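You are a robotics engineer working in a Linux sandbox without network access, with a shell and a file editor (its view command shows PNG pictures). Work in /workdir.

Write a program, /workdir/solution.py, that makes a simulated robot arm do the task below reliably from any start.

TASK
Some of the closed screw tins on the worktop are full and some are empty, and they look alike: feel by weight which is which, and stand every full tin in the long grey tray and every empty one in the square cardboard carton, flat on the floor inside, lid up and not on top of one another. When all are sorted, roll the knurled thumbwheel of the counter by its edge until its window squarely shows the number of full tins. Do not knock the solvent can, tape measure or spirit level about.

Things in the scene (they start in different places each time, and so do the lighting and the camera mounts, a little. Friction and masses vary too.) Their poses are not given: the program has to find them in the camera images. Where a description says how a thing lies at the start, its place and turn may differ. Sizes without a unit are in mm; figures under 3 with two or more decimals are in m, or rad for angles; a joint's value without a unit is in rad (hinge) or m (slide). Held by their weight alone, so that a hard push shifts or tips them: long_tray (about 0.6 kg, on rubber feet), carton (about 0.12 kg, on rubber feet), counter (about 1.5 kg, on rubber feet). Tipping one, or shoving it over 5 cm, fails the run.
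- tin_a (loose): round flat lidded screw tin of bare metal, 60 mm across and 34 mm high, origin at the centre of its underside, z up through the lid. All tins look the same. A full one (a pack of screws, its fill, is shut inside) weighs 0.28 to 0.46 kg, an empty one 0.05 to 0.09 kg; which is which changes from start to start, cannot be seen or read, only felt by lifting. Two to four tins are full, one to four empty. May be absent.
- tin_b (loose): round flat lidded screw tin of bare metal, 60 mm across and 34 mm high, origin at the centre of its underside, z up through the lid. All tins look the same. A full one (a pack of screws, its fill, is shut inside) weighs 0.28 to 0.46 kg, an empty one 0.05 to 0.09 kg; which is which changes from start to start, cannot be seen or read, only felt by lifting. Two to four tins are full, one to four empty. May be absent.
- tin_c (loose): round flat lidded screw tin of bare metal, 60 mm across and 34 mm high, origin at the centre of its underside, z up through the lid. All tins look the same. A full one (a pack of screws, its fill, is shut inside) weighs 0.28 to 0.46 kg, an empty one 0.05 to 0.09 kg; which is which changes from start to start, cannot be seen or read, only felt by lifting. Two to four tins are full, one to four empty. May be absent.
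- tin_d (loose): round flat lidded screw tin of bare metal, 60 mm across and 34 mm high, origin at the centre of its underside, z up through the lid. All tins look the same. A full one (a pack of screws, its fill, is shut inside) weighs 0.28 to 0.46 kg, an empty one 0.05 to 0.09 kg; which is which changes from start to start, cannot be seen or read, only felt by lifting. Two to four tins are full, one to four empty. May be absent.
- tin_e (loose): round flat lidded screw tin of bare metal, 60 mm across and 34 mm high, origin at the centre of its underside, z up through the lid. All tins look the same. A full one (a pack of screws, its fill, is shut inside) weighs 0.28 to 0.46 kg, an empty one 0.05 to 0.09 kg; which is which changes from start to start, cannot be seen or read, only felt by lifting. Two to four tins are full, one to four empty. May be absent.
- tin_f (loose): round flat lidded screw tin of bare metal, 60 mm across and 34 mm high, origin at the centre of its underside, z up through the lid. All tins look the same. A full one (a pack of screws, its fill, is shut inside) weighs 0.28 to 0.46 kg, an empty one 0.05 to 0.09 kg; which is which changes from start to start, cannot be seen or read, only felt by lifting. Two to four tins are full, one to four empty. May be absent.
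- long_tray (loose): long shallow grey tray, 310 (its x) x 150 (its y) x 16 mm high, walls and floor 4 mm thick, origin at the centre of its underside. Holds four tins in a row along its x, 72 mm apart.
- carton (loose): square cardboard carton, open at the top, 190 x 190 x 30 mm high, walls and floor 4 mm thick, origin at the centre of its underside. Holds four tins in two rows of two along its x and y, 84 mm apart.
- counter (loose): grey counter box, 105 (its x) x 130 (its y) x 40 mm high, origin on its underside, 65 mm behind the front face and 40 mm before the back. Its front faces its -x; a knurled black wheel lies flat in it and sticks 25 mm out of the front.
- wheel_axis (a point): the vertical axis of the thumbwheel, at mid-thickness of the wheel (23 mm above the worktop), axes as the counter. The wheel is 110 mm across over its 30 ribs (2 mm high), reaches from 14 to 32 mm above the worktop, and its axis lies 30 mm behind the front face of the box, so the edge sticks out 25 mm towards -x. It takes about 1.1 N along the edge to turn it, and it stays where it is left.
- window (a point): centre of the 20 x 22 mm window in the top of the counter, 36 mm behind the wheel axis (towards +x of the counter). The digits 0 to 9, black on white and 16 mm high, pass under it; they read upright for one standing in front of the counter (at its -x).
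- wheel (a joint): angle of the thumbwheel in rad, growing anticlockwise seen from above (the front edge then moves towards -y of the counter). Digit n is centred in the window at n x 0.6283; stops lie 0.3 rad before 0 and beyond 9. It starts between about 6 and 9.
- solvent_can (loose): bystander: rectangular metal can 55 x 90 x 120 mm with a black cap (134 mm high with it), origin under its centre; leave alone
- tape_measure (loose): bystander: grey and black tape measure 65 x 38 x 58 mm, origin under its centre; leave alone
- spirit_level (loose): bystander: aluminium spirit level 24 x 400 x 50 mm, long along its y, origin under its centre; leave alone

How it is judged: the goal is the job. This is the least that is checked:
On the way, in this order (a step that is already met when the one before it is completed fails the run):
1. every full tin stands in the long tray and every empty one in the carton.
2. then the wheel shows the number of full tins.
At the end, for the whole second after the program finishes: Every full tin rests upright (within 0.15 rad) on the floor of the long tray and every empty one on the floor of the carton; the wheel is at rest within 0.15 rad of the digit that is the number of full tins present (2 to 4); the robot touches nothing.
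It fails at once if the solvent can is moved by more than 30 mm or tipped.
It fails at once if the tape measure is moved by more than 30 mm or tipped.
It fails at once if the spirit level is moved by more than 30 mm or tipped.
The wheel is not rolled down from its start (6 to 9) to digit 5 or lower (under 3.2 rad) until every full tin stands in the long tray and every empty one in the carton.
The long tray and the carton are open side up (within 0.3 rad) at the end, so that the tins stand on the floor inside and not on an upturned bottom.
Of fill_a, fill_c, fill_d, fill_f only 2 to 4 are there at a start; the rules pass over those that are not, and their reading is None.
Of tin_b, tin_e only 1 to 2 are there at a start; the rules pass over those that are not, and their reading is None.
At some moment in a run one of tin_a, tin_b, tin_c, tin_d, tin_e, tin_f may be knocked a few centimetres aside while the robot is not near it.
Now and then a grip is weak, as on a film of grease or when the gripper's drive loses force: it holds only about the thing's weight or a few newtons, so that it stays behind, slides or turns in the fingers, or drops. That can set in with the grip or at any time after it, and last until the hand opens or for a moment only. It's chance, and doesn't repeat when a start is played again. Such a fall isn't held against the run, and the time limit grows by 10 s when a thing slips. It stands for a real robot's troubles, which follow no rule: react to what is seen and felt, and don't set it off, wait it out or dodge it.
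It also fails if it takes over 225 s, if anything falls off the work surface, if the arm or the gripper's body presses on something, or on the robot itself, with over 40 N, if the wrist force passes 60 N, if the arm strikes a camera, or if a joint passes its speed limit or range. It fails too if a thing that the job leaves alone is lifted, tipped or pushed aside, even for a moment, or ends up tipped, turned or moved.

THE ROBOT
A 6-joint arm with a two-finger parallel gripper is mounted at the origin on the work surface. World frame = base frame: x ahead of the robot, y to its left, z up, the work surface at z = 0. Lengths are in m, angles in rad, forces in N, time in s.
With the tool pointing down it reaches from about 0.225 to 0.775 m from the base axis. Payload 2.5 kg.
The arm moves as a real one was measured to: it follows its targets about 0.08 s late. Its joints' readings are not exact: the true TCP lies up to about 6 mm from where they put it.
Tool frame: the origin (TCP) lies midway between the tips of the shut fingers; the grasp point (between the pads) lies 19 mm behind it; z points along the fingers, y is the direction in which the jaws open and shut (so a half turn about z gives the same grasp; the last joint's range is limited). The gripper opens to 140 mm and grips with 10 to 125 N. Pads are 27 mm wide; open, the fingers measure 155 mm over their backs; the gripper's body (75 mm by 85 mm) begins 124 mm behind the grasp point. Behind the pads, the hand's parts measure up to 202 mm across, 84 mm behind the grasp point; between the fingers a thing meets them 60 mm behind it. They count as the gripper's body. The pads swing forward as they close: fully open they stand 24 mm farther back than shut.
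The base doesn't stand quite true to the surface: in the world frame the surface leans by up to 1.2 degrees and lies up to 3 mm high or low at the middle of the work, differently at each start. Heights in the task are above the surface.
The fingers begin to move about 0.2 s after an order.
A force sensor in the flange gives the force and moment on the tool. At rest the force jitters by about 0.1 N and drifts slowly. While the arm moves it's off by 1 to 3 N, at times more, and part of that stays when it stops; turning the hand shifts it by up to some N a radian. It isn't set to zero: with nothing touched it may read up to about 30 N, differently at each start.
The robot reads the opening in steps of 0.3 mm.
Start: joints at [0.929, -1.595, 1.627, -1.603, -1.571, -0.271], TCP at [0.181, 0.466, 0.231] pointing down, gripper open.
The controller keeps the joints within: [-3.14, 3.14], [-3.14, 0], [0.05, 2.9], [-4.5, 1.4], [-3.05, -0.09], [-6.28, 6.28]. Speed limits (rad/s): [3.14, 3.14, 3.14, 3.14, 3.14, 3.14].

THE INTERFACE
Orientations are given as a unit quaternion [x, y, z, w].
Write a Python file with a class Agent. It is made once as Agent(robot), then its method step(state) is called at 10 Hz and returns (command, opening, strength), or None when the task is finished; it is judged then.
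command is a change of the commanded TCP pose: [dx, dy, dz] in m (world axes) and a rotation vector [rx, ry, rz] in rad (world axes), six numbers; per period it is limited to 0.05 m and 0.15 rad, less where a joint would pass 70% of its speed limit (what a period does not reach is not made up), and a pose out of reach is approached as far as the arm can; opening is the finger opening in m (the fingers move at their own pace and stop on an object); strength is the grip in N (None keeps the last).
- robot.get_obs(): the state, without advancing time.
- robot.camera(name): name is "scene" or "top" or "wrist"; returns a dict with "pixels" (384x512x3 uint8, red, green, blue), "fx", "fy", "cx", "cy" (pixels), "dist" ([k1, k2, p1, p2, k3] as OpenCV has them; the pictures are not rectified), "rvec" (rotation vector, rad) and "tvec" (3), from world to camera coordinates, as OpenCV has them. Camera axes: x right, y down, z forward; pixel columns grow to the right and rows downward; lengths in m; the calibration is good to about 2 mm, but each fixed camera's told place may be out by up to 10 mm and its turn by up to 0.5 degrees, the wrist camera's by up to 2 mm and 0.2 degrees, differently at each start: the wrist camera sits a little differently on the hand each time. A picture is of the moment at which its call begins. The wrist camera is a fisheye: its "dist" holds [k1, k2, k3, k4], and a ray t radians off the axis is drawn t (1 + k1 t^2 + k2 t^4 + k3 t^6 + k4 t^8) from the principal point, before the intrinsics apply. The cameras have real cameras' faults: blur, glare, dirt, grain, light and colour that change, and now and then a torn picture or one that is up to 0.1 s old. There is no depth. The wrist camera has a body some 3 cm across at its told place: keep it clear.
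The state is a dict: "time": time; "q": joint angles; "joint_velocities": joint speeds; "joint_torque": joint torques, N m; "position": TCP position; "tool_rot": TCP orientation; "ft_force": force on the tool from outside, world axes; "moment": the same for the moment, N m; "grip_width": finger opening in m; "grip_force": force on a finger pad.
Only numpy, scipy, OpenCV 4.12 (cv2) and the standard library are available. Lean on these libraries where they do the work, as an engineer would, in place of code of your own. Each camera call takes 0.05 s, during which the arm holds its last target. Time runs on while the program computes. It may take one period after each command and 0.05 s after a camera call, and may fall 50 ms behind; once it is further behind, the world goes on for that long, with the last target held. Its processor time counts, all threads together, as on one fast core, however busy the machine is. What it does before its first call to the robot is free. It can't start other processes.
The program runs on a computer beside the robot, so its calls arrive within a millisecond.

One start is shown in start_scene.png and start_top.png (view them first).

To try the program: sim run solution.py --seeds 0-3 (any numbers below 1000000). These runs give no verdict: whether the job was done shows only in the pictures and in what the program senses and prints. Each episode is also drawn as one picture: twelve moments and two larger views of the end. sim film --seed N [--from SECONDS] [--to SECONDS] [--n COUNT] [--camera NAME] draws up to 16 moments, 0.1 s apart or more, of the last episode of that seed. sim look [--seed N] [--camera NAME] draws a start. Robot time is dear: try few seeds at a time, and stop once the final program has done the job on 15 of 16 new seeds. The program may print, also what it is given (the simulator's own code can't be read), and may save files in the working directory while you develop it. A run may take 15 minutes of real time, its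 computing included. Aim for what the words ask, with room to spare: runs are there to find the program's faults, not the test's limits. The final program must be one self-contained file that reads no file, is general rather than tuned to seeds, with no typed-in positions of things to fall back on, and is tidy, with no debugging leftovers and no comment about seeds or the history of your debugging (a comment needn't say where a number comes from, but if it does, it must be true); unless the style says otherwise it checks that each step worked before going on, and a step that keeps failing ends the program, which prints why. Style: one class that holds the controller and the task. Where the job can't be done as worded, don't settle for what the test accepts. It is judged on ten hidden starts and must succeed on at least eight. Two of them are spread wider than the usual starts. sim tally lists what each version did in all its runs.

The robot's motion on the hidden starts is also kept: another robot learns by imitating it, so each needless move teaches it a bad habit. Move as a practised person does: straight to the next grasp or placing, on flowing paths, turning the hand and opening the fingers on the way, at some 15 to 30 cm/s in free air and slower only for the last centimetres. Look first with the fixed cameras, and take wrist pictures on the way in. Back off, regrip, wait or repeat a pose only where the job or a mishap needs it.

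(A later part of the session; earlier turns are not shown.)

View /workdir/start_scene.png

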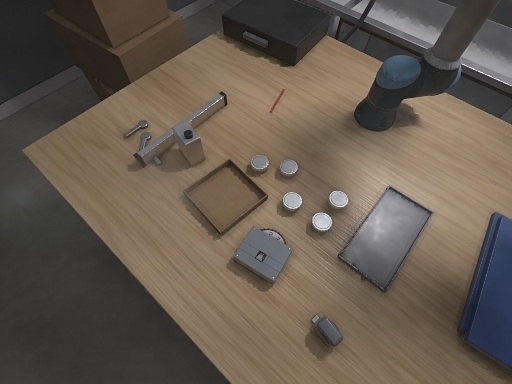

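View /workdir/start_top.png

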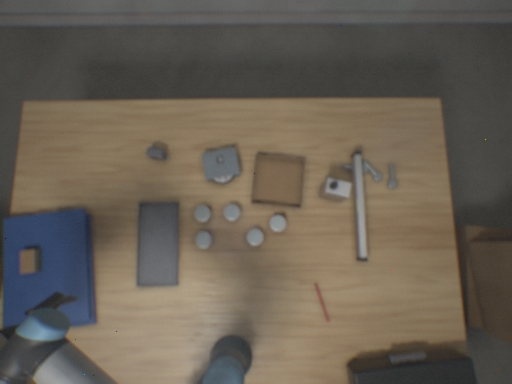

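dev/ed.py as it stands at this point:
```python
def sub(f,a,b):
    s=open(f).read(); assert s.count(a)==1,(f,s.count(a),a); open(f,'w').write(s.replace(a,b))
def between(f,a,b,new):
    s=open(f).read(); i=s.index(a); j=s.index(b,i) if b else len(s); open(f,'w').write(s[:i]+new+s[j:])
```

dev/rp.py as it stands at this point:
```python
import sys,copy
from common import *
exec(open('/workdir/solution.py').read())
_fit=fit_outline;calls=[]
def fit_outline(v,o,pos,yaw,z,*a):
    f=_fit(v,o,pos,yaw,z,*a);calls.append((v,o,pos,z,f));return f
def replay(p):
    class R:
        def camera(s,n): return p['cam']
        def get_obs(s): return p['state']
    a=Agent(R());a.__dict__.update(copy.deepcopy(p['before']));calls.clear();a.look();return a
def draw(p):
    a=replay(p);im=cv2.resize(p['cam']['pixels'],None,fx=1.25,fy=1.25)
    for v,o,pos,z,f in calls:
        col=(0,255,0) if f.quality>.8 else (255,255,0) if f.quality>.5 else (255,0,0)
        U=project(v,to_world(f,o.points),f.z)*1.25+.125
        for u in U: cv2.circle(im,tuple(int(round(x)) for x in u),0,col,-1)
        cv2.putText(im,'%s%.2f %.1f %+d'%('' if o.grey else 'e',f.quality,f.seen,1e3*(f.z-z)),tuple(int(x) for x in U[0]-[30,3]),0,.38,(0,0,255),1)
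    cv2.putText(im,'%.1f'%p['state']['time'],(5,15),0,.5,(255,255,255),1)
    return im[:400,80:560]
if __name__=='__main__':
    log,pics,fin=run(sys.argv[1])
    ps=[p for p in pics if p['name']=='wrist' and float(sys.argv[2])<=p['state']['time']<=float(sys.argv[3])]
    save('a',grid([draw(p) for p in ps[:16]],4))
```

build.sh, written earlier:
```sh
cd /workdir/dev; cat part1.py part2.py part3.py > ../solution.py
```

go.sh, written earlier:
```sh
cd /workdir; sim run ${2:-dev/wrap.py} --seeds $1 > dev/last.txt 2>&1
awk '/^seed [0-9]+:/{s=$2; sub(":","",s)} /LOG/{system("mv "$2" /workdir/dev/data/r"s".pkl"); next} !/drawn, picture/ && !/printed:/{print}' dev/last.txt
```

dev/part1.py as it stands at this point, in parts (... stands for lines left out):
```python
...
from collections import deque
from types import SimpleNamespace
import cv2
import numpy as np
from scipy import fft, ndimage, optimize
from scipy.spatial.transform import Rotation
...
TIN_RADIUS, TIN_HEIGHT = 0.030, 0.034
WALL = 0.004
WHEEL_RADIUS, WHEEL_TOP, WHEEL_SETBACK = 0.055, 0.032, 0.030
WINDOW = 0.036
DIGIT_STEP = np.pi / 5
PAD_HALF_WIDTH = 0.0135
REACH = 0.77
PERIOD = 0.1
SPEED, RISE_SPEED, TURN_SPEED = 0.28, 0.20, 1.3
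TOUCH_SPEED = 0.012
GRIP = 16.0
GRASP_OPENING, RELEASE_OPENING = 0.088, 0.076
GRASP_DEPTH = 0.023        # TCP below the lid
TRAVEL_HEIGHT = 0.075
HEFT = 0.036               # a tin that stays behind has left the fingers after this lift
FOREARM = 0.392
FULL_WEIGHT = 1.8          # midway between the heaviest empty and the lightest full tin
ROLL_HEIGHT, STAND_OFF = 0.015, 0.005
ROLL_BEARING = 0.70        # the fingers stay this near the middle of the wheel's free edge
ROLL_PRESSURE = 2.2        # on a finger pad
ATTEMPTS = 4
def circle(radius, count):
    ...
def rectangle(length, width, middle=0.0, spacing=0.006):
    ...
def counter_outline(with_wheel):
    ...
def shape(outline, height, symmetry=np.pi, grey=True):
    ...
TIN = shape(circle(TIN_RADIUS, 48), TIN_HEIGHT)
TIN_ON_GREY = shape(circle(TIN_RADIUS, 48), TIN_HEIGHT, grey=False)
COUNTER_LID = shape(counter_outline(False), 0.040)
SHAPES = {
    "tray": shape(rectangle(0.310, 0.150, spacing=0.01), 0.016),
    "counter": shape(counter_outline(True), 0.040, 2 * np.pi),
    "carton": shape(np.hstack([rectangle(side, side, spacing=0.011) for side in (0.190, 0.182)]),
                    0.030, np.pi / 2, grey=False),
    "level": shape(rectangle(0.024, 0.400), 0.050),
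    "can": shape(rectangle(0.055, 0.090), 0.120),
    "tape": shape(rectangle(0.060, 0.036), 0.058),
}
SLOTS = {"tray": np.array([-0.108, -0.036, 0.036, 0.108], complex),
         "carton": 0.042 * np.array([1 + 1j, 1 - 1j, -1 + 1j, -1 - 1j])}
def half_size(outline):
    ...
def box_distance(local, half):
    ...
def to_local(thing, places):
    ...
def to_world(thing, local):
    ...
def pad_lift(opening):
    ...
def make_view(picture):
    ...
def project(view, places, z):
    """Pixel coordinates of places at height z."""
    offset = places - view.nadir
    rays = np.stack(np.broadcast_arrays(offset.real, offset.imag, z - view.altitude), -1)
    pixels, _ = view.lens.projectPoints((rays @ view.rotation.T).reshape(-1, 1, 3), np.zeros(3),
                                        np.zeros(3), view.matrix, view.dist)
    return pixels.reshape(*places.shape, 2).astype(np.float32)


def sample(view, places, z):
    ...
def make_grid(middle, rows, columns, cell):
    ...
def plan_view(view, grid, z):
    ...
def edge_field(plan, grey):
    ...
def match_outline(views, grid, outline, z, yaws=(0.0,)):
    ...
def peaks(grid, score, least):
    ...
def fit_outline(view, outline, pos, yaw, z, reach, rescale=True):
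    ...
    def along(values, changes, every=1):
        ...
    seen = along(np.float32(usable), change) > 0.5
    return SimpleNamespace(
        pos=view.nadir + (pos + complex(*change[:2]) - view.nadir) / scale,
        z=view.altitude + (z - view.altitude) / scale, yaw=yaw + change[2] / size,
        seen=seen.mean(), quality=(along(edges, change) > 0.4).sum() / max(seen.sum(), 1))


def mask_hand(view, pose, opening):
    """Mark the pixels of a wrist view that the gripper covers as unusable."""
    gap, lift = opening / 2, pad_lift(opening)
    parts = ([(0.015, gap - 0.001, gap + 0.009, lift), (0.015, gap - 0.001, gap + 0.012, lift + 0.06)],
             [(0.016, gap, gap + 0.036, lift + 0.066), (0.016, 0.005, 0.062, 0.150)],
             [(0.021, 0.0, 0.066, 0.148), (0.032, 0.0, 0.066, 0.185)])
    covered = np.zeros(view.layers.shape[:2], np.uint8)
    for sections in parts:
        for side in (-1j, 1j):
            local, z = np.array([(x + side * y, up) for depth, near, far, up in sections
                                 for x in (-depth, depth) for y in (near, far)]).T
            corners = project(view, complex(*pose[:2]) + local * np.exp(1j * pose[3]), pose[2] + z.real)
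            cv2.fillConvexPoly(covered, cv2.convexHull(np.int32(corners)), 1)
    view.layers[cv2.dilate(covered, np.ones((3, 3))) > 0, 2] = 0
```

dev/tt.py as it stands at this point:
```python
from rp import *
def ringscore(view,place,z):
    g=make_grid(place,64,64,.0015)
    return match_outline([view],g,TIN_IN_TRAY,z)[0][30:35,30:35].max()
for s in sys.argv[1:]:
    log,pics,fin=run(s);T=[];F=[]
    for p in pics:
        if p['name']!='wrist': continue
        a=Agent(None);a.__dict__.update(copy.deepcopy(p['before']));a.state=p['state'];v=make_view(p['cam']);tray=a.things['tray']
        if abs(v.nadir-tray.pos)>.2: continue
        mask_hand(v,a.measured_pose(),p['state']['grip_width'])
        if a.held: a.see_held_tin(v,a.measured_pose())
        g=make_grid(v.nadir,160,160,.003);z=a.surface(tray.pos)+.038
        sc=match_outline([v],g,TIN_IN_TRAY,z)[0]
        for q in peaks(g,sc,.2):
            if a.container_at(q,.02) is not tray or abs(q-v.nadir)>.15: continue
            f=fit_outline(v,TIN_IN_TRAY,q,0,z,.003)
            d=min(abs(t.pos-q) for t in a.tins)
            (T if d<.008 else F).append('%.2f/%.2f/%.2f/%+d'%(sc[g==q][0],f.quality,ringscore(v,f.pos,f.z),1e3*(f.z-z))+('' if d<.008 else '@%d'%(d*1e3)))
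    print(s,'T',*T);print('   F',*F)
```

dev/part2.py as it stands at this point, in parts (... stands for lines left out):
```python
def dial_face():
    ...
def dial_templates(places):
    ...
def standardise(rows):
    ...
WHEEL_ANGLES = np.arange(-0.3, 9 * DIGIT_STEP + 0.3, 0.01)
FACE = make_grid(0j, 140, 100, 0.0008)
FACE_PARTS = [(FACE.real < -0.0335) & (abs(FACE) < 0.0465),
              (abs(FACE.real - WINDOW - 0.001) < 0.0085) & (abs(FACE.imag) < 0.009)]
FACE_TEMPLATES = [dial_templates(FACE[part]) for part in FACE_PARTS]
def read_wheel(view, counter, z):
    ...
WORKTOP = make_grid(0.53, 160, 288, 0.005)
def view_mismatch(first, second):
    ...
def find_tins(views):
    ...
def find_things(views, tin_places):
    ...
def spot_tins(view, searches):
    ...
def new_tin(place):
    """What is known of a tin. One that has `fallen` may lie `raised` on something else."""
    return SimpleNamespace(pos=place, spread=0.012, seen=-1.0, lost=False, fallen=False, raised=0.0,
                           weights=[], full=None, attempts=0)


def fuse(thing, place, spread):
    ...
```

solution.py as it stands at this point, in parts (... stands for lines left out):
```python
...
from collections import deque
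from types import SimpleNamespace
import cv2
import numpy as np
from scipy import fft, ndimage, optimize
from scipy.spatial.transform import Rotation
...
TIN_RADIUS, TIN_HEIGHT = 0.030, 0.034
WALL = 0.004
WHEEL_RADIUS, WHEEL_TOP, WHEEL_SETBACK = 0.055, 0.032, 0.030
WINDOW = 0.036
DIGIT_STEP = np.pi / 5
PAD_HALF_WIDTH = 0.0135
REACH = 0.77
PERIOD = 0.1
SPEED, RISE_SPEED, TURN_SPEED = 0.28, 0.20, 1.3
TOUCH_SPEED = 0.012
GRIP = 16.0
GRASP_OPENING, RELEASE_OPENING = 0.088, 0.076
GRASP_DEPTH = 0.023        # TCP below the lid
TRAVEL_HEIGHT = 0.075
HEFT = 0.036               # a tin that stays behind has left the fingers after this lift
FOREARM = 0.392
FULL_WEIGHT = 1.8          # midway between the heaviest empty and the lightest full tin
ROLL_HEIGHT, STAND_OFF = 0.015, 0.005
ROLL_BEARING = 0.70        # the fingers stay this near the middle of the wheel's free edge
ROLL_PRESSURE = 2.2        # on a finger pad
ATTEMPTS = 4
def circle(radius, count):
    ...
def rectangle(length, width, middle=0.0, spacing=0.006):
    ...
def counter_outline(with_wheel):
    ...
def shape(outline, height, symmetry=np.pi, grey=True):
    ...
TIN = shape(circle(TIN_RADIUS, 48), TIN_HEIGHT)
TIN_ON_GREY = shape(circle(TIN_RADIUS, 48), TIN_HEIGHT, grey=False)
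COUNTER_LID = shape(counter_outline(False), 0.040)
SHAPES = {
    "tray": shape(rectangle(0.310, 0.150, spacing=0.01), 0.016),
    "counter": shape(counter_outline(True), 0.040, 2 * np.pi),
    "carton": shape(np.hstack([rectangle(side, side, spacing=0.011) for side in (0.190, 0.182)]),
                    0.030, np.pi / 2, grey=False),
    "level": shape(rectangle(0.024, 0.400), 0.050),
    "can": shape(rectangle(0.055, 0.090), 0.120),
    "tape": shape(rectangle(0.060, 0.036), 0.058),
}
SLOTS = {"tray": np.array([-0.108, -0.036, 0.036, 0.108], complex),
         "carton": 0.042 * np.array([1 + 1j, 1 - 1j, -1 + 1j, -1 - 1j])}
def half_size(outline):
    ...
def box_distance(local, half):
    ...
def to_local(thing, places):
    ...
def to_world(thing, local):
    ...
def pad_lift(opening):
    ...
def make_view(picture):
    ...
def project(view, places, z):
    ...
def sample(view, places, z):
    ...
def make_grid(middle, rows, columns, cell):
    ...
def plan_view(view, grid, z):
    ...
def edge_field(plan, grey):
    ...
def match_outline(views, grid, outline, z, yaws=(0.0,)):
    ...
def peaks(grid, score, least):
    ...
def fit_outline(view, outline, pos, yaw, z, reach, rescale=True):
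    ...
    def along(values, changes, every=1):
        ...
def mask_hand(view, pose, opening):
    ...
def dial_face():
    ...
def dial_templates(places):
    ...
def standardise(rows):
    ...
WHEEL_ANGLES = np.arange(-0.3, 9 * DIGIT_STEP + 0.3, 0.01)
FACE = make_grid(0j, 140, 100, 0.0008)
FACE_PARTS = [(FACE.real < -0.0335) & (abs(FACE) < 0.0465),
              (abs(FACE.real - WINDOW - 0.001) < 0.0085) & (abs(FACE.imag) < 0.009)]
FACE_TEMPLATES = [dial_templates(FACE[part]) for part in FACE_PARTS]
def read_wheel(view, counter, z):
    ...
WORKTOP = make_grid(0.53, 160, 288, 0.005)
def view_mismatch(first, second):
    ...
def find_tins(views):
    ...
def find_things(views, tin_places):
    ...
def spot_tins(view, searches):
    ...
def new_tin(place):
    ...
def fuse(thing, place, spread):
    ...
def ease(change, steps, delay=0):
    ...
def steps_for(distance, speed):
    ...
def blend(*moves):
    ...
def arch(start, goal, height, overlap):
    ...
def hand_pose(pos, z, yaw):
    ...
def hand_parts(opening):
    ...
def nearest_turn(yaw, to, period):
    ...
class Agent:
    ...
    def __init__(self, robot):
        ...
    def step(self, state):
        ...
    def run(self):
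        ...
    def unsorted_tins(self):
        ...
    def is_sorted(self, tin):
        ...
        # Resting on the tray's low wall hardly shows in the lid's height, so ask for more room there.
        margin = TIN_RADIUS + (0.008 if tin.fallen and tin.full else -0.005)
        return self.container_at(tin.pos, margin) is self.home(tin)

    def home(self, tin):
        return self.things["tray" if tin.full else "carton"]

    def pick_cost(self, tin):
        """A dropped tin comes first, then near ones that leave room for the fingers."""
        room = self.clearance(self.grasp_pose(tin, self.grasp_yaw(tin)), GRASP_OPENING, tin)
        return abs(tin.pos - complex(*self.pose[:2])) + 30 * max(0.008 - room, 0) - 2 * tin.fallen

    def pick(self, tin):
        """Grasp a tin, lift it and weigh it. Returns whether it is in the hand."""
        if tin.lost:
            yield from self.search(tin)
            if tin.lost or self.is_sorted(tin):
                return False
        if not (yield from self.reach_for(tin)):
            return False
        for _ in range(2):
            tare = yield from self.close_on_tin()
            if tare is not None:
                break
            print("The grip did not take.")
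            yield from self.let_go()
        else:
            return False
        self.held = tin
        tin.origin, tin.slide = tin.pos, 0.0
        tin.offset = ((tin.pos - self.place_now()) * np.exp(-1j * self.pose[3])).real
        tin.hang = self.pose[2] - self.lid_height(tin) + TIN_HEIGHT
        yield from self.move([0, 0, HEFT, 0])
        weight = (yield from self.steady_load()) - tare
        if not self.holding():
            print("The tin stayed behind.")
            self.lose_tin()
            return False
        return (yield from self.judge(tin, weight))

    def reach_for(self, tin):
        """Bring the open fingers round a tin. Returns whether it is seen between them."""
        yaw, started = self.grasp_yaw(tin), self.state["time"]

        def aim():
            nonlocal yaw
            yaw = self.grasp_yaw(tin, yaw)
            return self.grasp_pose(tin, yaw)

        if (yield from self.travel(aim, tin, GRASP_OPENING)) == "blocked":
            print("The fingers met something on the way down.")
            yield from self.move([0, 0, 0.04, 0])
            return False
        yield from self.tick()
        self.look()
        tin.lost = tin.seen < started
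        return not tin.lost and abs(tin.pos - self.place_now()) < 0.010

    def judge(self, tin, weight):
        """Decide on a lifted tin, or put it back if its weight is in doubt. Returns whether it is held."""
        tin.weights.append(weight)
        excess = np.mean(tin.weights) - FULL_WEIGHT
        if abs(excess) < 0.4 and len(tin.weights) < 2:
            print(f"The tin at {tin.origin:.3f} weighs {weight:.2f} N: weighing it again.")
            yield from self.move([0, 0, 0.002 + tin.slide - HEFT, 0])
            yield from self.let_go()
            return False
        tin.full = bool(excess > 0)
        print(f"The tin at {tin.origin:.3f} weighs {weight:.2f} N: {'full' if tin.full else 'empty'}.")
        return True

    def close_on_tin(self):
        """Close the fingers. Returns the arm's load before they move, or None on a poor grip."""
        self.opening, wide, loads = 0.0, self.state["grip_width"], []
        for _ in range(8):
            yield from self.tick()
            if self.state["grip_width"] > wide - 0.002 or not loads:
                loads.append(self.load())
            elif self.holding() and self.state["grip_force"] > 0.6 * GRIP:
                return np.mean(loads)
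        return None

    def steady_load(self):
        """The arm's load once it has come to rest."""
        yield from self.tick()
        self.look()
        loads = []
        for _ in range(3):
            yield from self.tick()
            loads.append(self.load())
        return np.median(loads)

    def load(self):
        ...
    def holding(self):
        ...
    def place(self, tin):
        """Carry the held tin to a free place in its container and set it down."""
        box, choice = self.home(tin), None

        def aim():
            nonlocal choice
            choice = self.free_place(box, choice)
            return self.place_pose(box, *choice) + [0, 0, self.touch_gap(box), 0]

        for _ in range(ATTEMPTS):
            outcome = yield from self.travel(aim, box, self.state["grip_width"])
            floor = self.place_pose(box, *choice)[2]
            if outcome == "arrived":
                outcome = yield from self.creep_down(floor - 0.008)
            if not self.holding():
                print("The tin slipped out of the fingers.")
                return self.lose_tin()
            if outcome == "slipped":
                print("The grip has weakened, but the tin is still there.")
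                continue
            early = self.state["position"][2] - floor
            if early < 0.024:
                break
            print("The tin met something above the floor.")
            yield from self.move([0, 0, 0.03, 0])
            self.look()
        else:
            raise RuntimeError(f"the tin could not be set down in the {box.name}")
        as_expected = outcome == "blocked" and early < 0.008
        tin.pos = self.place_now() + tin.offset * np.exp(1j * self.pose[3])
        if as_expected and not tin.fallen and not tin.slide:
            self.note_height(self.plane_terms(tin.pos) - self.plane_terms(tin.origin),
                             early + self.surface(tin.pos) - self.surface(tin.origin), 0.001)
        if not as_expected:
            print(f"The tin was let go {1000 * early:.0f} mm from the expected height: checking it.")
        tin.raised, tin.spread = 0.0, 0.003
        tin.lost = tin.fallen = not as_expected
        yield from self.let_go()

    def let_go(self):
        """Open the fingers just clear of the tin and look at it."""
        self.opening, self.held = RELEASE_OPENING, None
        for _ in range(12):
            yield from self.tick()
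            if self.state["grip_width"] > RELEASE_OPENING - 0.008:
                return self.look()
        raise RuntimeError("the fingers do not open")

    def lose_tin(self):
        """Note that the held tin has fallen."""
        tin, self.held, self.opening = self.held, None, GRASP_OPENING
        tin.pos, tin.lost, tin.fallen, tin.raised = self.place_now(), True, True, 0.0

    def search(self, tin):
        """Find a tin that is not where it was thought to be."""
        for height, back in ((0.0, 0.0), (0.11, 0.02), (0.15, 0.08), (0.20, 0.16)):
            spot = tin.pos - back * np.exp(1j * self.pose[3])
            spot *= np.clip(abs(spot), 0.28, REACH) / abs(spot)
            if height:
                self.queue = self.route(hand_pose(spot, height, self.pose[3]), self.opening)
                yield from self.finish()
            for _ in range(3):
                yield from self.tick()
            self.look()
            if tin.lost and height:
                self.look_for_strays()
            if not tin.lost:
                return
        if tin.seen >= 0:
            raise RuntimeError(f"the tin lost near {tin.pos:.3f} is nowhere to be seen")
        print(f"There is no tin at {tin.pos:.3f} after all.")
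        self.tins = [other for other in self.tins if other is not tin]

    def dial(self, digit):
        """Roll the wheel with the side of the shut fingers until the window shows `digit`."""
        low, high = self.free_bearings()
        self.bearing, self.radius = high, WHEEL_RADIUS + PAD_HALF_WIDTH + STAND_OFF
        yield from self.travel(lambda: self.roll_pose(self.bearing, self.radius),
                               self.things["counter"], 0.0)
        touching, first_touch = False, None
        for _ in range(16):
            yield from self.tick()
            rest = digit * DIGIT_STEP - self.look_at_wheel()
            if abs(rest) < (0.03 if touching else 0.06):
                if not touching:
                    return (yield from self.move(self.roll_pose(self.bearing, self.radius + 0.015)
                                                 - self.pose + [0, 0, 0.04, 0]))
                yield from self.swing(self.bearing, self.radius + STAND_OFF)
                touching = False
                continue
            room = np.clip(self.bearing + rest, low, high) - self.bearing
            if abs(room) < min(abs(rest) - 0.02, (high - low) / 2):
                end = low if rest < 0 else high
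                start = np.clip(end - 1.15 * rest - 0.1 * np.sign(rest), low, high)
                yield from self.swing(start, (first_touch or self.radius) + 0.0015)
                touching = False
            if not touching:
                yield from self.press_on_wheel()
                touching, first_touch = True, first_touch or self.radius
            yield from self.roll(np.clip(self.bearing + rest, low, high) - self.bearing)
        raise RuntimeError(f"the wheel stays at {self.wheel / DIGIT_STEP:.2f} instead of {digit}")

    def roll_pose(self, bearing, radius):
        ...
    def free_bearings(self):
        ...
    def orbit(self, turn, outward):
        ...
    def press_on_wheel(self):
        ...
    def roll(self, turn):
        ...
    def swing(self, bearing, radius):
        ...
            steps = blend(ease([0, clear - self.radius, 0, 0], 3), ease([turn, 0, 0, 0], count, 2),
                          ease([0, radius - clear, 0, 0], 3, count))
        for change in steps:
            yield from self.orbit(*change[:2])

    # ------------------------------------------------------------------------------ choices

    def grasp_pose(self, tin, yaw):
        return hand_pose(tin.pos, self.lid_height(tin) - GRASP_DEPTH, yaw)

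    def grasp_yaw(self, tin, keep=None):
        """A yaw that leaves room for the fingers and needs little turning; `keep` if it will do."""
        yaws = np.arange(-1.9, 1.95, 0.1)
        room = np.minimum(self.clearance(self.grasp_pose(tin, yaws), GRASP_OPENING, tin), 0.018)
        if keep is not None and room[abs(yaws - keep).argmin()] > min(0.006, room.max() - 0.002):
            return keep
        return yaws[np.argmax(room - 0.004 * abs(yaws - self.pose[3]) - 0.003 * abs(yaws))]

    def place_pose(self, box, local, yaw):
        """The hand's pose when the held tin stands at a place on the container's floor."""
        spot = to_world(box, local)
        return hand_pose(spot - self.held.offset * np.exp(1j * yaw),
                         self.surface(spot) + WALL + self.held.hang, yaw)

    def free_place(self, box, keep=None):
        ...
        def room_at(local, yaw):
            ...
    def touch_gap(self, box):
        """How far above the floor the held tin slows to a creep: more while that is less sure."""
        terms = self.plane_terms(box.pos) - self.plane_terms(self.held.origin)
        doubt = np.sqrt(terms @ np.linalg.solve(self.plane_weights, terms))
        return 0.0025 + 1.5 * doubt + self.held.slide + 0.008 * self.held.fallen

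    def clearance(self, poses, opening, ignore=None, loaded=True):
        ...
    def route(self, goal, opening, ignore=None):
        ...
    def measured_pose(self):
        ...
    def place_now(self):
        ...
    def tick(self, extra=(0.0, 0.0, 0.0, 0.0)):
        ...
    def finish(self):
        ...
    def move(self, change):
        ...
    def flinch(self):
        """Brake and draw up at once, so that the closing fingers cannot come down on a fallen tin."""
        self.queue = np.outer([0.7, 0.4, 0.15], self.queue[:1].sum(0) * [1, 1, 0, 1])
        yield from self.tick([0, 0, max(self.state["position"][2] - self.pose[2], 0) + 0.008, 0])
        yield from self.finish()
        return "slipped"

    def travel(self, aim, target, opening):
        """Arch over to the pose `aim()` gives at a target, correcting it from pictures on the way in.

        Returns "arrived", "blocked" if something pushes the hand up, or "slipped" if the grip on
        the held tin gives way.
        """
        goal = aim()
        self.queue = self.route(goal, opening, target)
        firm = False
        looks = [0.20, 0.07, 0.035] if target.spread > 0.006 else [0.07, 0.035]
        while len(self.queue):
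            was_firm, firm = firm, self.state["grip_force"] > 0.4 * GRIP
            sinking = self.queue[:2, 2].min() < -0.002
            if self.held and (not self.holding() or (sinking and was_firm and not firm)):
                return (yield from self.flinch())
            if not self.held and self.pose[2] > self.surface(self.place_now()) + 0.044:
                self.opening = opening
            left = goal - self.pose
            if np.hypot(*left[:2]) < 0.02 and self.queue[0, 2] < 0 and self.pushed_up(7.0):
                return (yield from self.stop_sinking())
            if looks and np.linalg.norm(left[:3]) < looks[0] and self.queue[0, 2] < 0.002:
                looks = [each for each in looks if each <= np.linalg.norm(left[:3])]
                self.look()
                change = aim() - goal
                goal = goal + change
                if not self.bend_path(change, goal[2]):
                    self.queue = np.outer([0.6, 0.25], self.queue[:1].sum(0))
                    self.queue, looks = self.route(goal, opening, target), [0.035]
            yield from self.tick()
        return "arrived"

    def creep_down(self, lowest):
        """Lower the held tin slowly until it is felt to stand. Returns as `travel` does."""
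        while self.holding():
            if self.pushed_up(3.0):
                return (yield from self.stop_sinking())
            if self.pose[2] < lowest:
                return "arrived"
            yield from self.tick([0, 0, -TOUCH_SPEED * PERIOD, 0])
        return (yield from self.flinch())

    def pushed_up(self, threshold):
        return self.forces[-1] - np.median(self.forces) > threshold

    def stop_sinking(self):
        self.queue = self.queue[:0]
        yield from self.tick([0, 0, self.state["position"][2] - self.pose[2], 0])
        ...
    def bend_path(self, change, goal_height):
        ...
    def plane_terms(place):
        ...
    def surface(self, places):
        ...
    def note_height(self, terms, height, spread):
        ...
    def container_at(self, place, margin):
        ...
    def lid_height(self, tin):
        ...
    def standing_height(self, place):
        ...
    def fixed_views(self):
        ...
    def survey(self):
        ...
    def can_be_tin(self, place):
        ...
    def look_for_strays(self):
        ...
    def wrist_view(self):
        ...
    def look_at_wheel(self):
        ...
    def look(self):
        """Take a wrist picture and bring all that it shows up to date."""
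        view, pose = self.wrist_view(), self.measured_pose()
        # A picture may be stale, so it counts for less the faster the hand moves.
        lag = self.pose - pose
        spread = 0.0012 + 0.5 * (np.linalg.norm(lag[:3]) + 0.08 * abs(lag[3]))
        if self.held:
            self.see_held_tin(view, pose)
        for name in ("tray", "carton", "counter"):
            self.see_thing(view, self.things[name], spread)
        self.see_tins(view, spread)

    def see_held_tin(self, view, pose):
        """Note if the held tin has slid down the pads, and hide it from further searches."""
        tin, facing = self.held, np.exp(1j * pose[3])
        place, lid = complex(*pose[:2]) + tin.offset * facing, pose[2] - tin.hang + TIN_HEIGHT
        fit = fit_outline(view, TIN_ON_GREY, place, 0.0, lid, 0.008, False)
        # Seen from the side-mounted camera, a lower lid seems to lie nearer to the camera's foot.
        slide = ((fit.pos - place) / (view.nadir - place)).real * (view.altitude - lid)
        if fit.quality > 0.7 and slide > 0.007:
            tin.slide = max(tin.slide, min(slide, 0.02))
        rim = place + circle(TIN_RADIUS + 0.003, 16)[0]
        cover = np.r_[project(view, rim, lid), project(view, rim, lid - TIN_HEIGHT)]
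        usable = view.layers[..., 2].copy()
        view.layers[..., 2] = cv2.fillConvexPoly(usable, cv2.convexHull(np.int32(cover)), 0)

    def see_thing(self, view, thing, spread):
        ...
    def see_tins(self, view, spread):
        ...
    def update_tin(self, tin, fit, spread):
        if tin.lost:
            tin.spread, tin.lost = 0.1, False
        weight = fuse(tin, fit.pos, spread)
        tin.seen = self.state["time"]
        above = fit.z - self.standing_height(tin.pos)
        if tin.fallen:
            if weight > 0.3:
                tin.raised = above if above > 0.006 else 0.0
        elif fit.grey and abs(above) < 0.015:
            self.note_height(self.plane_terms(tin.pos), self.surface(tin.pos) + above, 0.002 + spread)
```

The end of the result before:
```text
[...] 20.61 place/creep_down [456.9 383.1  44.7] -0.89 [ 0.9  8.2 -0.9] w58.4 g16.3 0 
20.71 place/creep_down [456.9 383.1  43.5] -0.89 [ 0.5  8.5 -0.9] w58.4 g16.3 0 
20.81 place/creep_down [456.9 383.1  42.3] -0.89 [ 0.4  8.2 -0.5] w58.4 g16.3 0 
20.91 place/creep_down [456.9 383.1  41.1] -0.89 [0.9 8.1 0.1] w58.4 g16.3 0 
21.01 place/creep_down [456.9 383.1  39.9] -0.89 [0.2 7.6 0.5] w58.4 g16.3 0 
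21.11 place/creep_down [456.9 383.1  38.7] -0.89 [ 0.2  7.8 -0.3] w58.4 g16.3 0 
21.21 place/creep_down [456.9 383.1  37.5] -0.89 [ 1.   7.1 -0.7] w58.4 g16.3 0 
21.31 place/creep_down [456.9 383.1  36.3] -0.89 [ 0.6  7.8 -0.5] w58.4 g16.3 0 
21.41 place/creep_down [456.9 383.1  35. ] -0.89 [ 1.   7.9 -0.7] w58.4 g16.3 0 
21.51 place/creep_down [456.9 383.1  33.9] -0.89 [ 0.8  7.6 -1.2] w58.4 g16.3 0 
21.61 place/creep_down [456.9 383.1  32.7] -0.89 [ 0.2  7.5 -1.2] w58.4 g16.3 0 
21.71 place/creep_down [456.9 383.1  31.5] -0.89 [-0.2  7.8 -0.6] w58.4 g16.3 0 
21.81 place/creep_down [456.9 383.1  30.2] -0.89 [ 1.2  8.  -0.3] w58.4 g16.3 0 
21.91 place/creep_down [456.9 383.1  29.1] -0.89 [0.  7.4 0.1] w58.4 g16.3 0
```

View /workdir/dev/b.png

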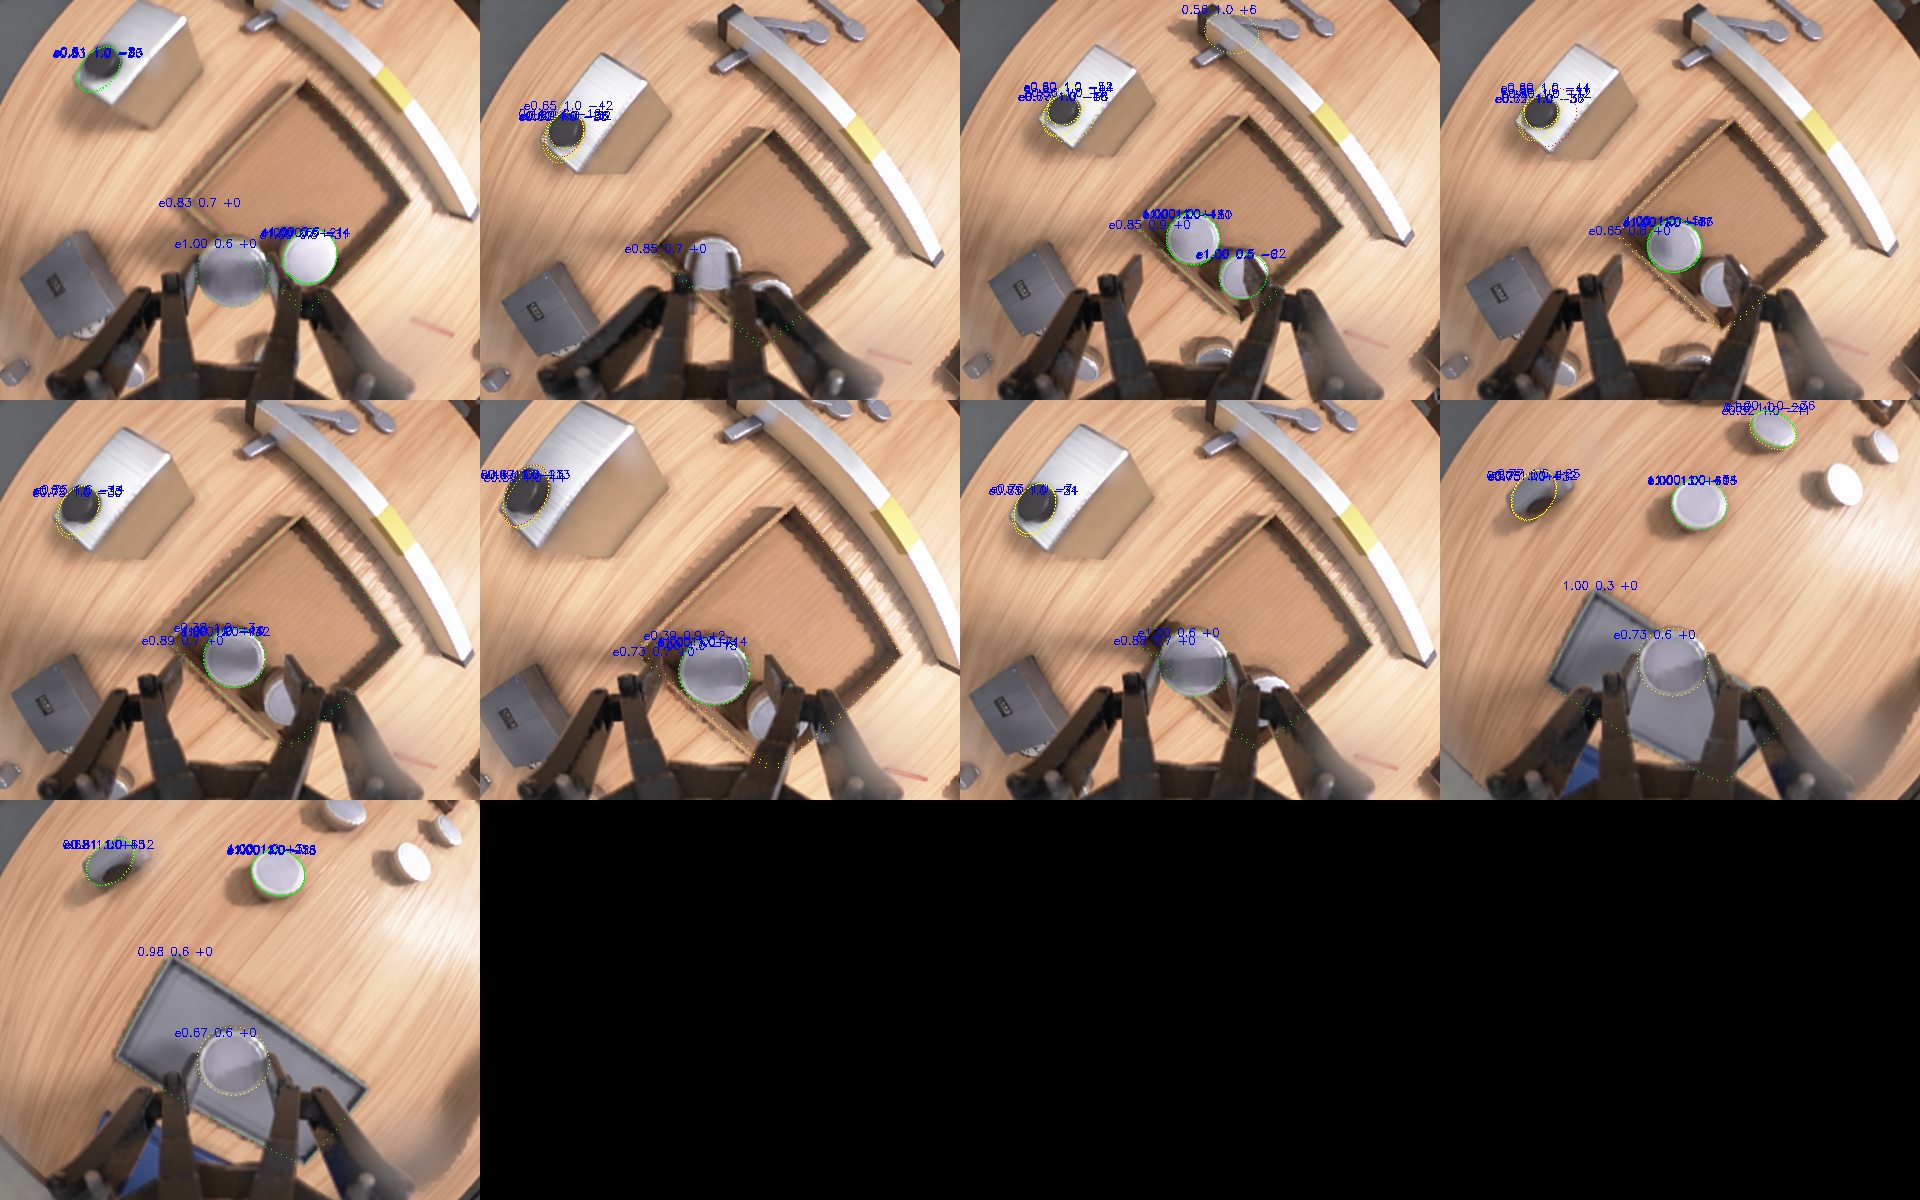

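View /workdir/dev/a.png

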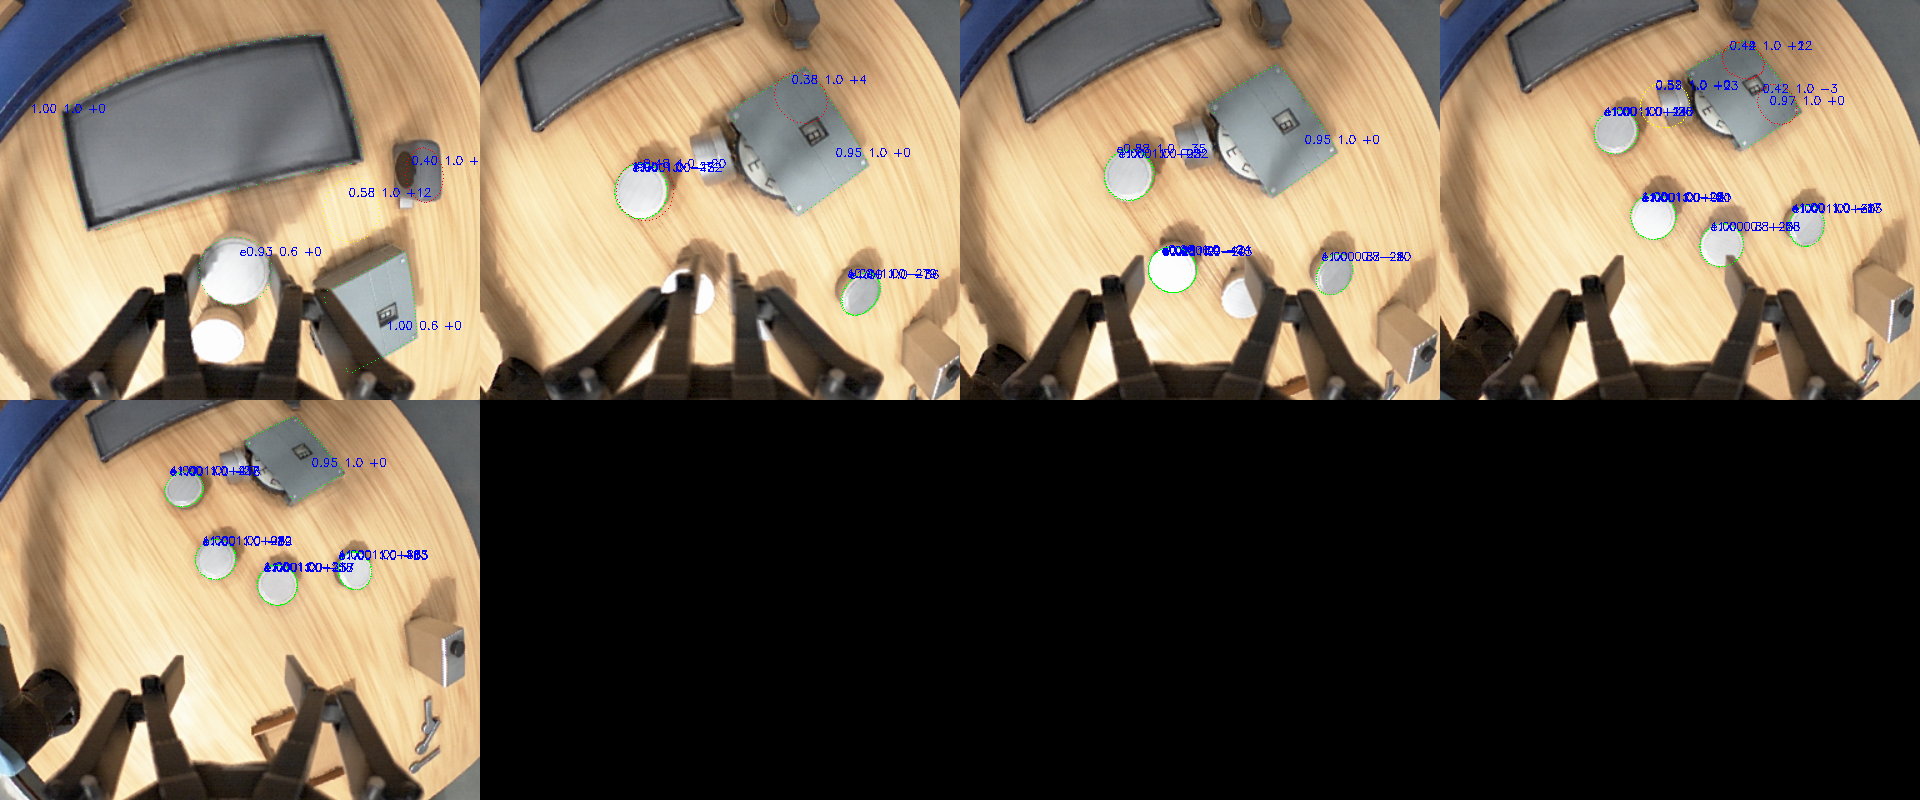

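```bash
cd /workdir/dev; python3 - <<'E'
from ed import *
P='part3.py'
between(P,'    def pick_cost(','    def pick(self','''    def pick_cost(self, tin):
        """A fallen tin comes first, then near ones that leave room for the fingers."""
        cramped = max(0.008 - self.choose_grasp(tin).room, 0)
        return abs(tin.pos - self.place_now()) + 30 * cramped - 2 * tin.fallen

''')
sub(P,'''            if tin.lost or self.is_sorted(tin):
                return False
''','''            if tin.lost or self.is_sorted(tin):
                tin.fallen = False
                return False
''')
between(P,'    def reach_for(','    def close_on_tin(','''    def reach_for(self, tin):
        """Bring the open fingers round a tin. Returns whether it is seen between them."""
        grasp, started = self.choose_grasp(tin), self.state["time"]
        careful = 0.022 if tin.fallen or tin.bad_yaws or grasp.room < 0.004 else 0.0

        def aim():
            nonlocal grasp
            grasp = self.choose_grasp(tin, grasp)
            return self.grasp_pose(tin, grasp.yaw, grasp.depth - careful), grasp.opening

        outcome = yield from self.travel(aim, tin)
        if careful and outcome == "arrived":
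            outcome = yield from self.creep_down(self.pose[2] - careful, 1.5 * TOUCH_SPEED)
        yield from self.tick()
        if outcome == "blocked" or self.state["grip_force"] > 0.5:
            print("The fingers met something on the way down.")
            tin.bad_yaws.append(grasp.yaw)
            yield from self.move([0, 0, 0.03, 0])
            return False
        self.look()
        tin.lost = tin.seen < started
        return not tin.lost and abs(tin.pos - self.place_now()) < 0.010

    def judge(self, tin, weight):
        """Decide on a lifted tin, or put it back if its weight is in doubt. Returns whether it is held."""
        doubtful = abs(weight - FULL_WEIGHT) < 0.4 and tin.attempts < 3
        if doubtful or not -0.3 < weight < 5.5:
            print(f"The tin at {tin.origin:.3f} weighs {weight:.2f} N: weighing it again.")
            yield from self.move([0, 0, 0.003 + tin.slide - HEFT, 0])
            yield from self.let_go()
            return False
        tin.full = bool(weight > FULL_WEIGHT)
        print(f"The tin at {tin.origin:.3f} weighs {weight:.2f} N: {'full' if tin.full else 'empty'}.")
        return True

''')
sub(P,"return self.place_pose(box, *choice) + [0, 0, self.touch_gap(box), 0]","return self.place_pose(box, *choice) + [0, 0, self.touch_gap(box), 0], 2 * TIN_RADIUS")
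sub(P,'self.travel(aim, box, self.state["grip_width"])','self.travel(aim, box)')
sub(P,"self.creep_down(floor - 0.008)","self.creep_down(floor - 0.008, TOUCH_SPEED)")
sub(P,'''lambda: self.roll_pose(self.bearing, self.radius),
                               self.things["counter"], 0.0)''','''lambda: (self.roll_pose(self.bearing, self.radius), 0.0),
                               self.things["counter"])''')
sub(P,"        tin.raised, tin.spread = 0.0, 0.003\n","        tin.raised, tin.spread, tin.bad_yaws = 0.0, 0.003, []\n")
between(P,'    def grasp_pose(','    def place_pose(','''    def grasp_pose(self, tin, yaw, depth):
        return hand_pose(tin.pos, self.lid_height(tin) - depth, yaw)

    def choose_grasp(self, tin, keep=None):
        """A grasp that leaves room for the fingers and needs little turning; `keep` if it will do."""
        def room_at(yaw, opening, depth):
            return self.clearance(self.grasp_pose(tin, yaw, depth), opening, tin)

        if keep and room_at(keep.yaw, keep.opening, keep.depth) > min(0.006, keep.room - 0.002):
            return keep
        yaws = np.arange(-1.9, 1.95, 0.1)
        effort = 0.004 * abs(yaws - self.pose[3]) + 0.003 * abs(yaws)
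        for bad in tin.bad_yaws:
            effort += 0.02 * (abs(nearest_turn(yaws - bad, 0.0, np.pi)) < 0.35)
        grasps = []
        for opening, depth, drawback in ((GRASP_OPENING, GRASP_DEPTH, 0.0),
                                         (RELEASE_OPENING, GRASP_DEPTH, 0.003),
                                         (RELEASE_OPENING, 0.6 * GRASP_DEPTH, 0.006)):
            room = room_at(yaws, opening, depth)
            merit = np.minimum(room, 0.018) + 3 * np.minimum(room - 0.005, 0) - effort - 2 * drawback
            best = merit.argmax()
            grasps.append(SimpleNamespace(yaw=yaws[best], opening=opening, depth=depth,
                                          room=room[best], merit=merit[best]))
        return max(grasps, key=lambda grasp: grasp.merit)

''')
sub(P,'''    def travel(self, aim, target, opening):
        """Arch over to the pose `aim()` gives at a target, correcting it from pictures on the way in.
''','''    def travel(self, aim, target):
        """Arch over to the pose and opening that `aim()` gives, looking at the target on the way in.
''')
sub(P,"        goal = aim()\n","        goal, opening = aim()\n")
sub(P,'''                change = aim() - goal
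                goal = goal + change
                if not self.bend_path(change, goal[2]):''','''                old_goal, (goal, opening) = goal, aim()
                if not self.bend_path(goal - old_goal, goal[2]):''')
between(P,'    def creep_down(','    def pushed_up(','''    def creep_down(self, lowest, speed):
        """Sink slowly until something is felt. Returns as `travel` does."""
        while not self.held or self.holding():
            if self.pushed_up(3.0):
                return (yield from self.stop_sinking())
            if self.pose[2] < lowest + speed * PERIOD / 2:
                return "arrived"
            yield from self.tick([0, 0, -speed * PERIOD, 0])
        return (yield from self.flinch())

''')
sub(P,"0.0025 + 1.5 * doubt + self.held.slide + 0.008 * self.held.fallen","0.0025 + 1.5 * doubt + max(self.held.slide, 0.008 * self.held.fallen)")
sub(P,'''            for _ in range(3):
                yield from self.tick()
            self.look()
            if tin.lost and height:''','''            yield from self.open_fingers(self.opening)
            self.look()
            if tin.lost and height:''')
between(P,'    def let_go(','    def lose_tin(','''    def let_go(self):
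        """Open the fingers just clear of the tin and look at it."""
        self.held = None
        yield from self.open_fingers(RELEASE_OPENING)
        self.look()

    def open_fingers(self, opening):
        self.opening = opening
        for _ in range(15):
            yield from self.tick()
            if self.state["grip_width"] > opening - 0.008:
                return
        raise RuntimeError("the fingers do not open")

''')
sub(P,'''        rim = place + circle(TIN_RADIUS + 0.003, 16)[0]
        cover = np.r_[project(view, rim, lid), project(view, rim, lid - TIN_HEIGHT)]
        usable = view.layers[..., 2].copy()
        view.layers[..., 2] = cv2.fillConvexPoly(usable, cv2.convexHull(np.int32(cover)), 0)
''','''        hide(view, place + 1.1 * TIN.points, np.array([[lid], [lid - TIN_HEIGHT]]))
''')
sub(P,'''        if self.held:
            self.see_held_tin(view, pose)
''','''        if self.held:
            self.see_held_tin(view, pose)
        can = self.things.get("can")
        if can and abs(can.pos - view.nadir) < 0.25:
            hide(view, to_world(can, SHAPES["can"].points), np.array([[0.12], [0.134]]))
''')
sub(P,'''            if weight > 0.3:
                tin.raised = above if above > 0.006 else 0.0
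''','''            if weight > 0.3:
                tin.raised = above if above > 0.006 else 0.0
''')
between('part1.py','def mask_hand(',None,'''def hide(view, places, z):
    """Mark the pixels within the hull of some points as unusable."""
    hull = cv2.convexHull(np.int32(project(view, places, z).reshape(-1, 2)))
    usable = cv2.fillConvexPoly(view.layers[..., 2].copy(), hull, 0)
    view.layers[..., 2] = cv2.polylines(usable, [hull], True, 0, 2)


def hide_hand(view, pose, opening):
    """Hide the pads, links and body, each given by sections (half depth, inner y, outer y, height)."""
    gap, lift = opening / 2, pad_lift(opening)
    pad = [(0.015, gap - 0.001, gap + 0.009, lift), (0.015, gap - 0.001, gap + 0.012, lift + 0.06)]
    links = [(0.016, gap, gap + 0.036, lift + 0.066), (0.016, 0.005, 0.062, 0.150)]
    body = [(0.021, 0.0, 0.066, 0.148), (0.032, 0.0, 0.066, 0.185)]
    for sections in (pad, links, body):
        x, y, z = np.array([(x, y, up) for depth, inner, outer, up in sections
                            for x in (-depth, depth) for y in (inner, outer)]).T
        for side in (-1j, 1j):
            hide(view, complex(*pose[:2]) + (x + side * y) * np.exp(1j * pose[3]), pose[2] + z)
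''')
sub('part1.py',"pixels.reshape(*places.shape, 2)","pixels.reshape(*rays.shape[:-1], 2)")
sub(P,"mask_hand(","hide_hand(")
sub('part2.py',"weights=[], full=None, attempts=0","full=None, attempts=0, bad_yaws=[]")
E
sed -i 's/mask_hand/hide_hand/' wv.py tt.py; sh build.sh; python3 rp.py 8 11 22 && sh go.sh 12-17 dev/drop.py
```

```text
seed 12: ran (38.07 s, 0.72 s of it while the program computed)
  peaks (forces smoothed over 0.04 s; joint_speed as a share of its limit): {'wrist_N': 15.83, 'joint_speed': 0.41}
    The tin at 0.467+0.211j weighs 0.63 N: empty.
    INJECT at 4.6
    The tin slipped out of the fingers.
    The tin at 0.425+0.063j weighs 0.70 N: empty.
    The tin at 0.459-0.221j weighs 4.17 N: full.
    INJECT at 18.4
    The tin slipped out of the fingers.
    The tin at 0.459+0.041j weighs 1.04 N: empty.
    The tin at 0.493-0.090j weighs 4.32 N: full.
    INJECT at 32.0
    The tin slipped out of the fingers.
    Giving up: the tin lost near 0.466+0.092j is nowhere to be seen
seed 13: stopped at 37.05 s: the force at the wrist passed 60 N (37.05 s, 0.81 s of it while the program computed)
  peaks (forces smoothed over 0.04 s; joint_speed as a share of its limit): {'wrist_N': 63.87, 'joint_speed': 0.37}
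    The tin at 0.414+0.100j weighs 0.58 N: empty.
    INJECT at 6.3
    The tin slipped out of the fingers.
    The tin at 0.427-0.123j weighs 3.22 N: full.
    INJECT at 12.6
    The tin slipped out of the fingers.
    The tin at 0.539+0.119j weighs 0.57 N: empty.
    INJECT at 18.1
    The tin slipped out of the fingers.
    The tin at 0.454-0.182j weighs 2.59 N: full.
    The tin met something above the floor.
    The tin met something above the floor.
    The tin was let go 23 mm from the expected height: checking it.
    The tin at 0.612+0.012j weighs 4.19 N: full.
    The tin met something above the floor.
    The tin met something above the floor.
seed 14: ran (67.23 s, 1.03 s of it while the program computed)
  peaks (forces smoothed over 0.04 s; joint_speed as a share of its limit): {'wrist_N': 20.56, 'joint_speed': 0.46}
    The tin at 0.423+0.092j weighs 1.09 N: empty.
    INJECT at 4.7
    The tin slipped out of the fingers.
    The tin at 0.424+0.015j weighs 0.90 N: empty.
    The tin at 0.434-0.208j weighs 0.79 N: empty.
    INJECT at 19.1
    The tin slipped out of the fingers.
    The tin at 0.413-0.314j weighs 0.84 N: empty.
    The tin was let go 12 mm from the expected height: checking it.
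    The tin at 0.404-0.329j weighs 0.85 N: empty.
    The tin at 0.534-0.168j weighs 3.53 N: full.
    INJECT at 37.8
    The tin slipped out of the fingers.
    The tin at 0.623+0.024j weighs 3.94 N: full.
    The tin at 0.411-0.100j weighs 0.66 N: empty.
    Sorted 5 tins, 2 of them full; the counter shows 2.01.
seed 15: ran (104.15 s, 0.7 s of it while the program computed)
  peaks (forces smoothed over 0.04 s; joint_speed as a share of its limit): {'wrist_N': 22.86, 'joint_speed': 0.51}
    The tin at 0.542+0.166j weighs 0.92 N: empty.
    INJECT at 5.1
    The tin slipped out of the fingers.
    The tin at 0.540-0.007j weighs 0.67 N: empty.
    The tin at 0.476-0.106j weighs 0.61 N: empty.
    INJECT at 17.8
    The tin slipped out of the fingers.
    The tin at 0.601-0.077j weighs 0.69 N: empty.
    INJECT at 23.4
    The tin slipped out of the fingers.
    The tin at 0.450-0.012j weighs 3.09 N: full.
    The tin at 0.630+0.182j weighs 3.20 N: full.
    The tin at 0.478+0.093j weighs 3.33 N: full.
    Giving up: the wheel stays at 3.00 instead of 3
seed 16: ran (81.98 s, 1.08 s of it while the program computed)
  peaks (forces smoothed over 0.04 s; joint_speed as a share of its limit): {'wrist_N': 27.78, 'joint_speed': 0.42}
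    The tin at 0.410+0.109j weighs 0.45 N: empty.
    INJECT at 5.2
    The tin slipped out of the fingers.
    The grip did not take.
    The grip did not take.
    The tin at 0.365-0.123j weighs 0.69 N: empty.
    The tin at 0.428-0.117j weighs 3.72 N: full.
    INJECT at 27.2
    The tin slipped out of the fingers.
    The tin at 0.441+0.023j weighs 3.40 N: full.
    The tin at 0.501+0.172j weighs 3.18 N: full.
    INJECT at 39.8
    The tin slipped out of the fingers.
    The tin at 0.501+0.174j weighs 3.06 N: full.
    The tin at 0.511-0.002j weighs 4.06 N: full.
    The tin at 0.615-0.027j weighs 0.78 N: empty.
    The tin at 0.559-0.103j weighs 3.85 N: full.
    Sorted 6 tins, 4 of them full; the counter shows 4.01.
seed 17: ran (11.72 s, 0.52 s of it while the program computed)
  peaks (forces smoothed over 0.04 s; joint_speed as a share of its limit): {'wrist_N': 4.24, 'joint_speed': 0.2}
    The tin at 0.475+0.171j weighs 0.63 N: empty.
    INJECT at 5.7
    The tin slipped out of the fingers.
    Giving up: the tin lost near 0.418-0.274j is nowhere to be seen
6 run
```

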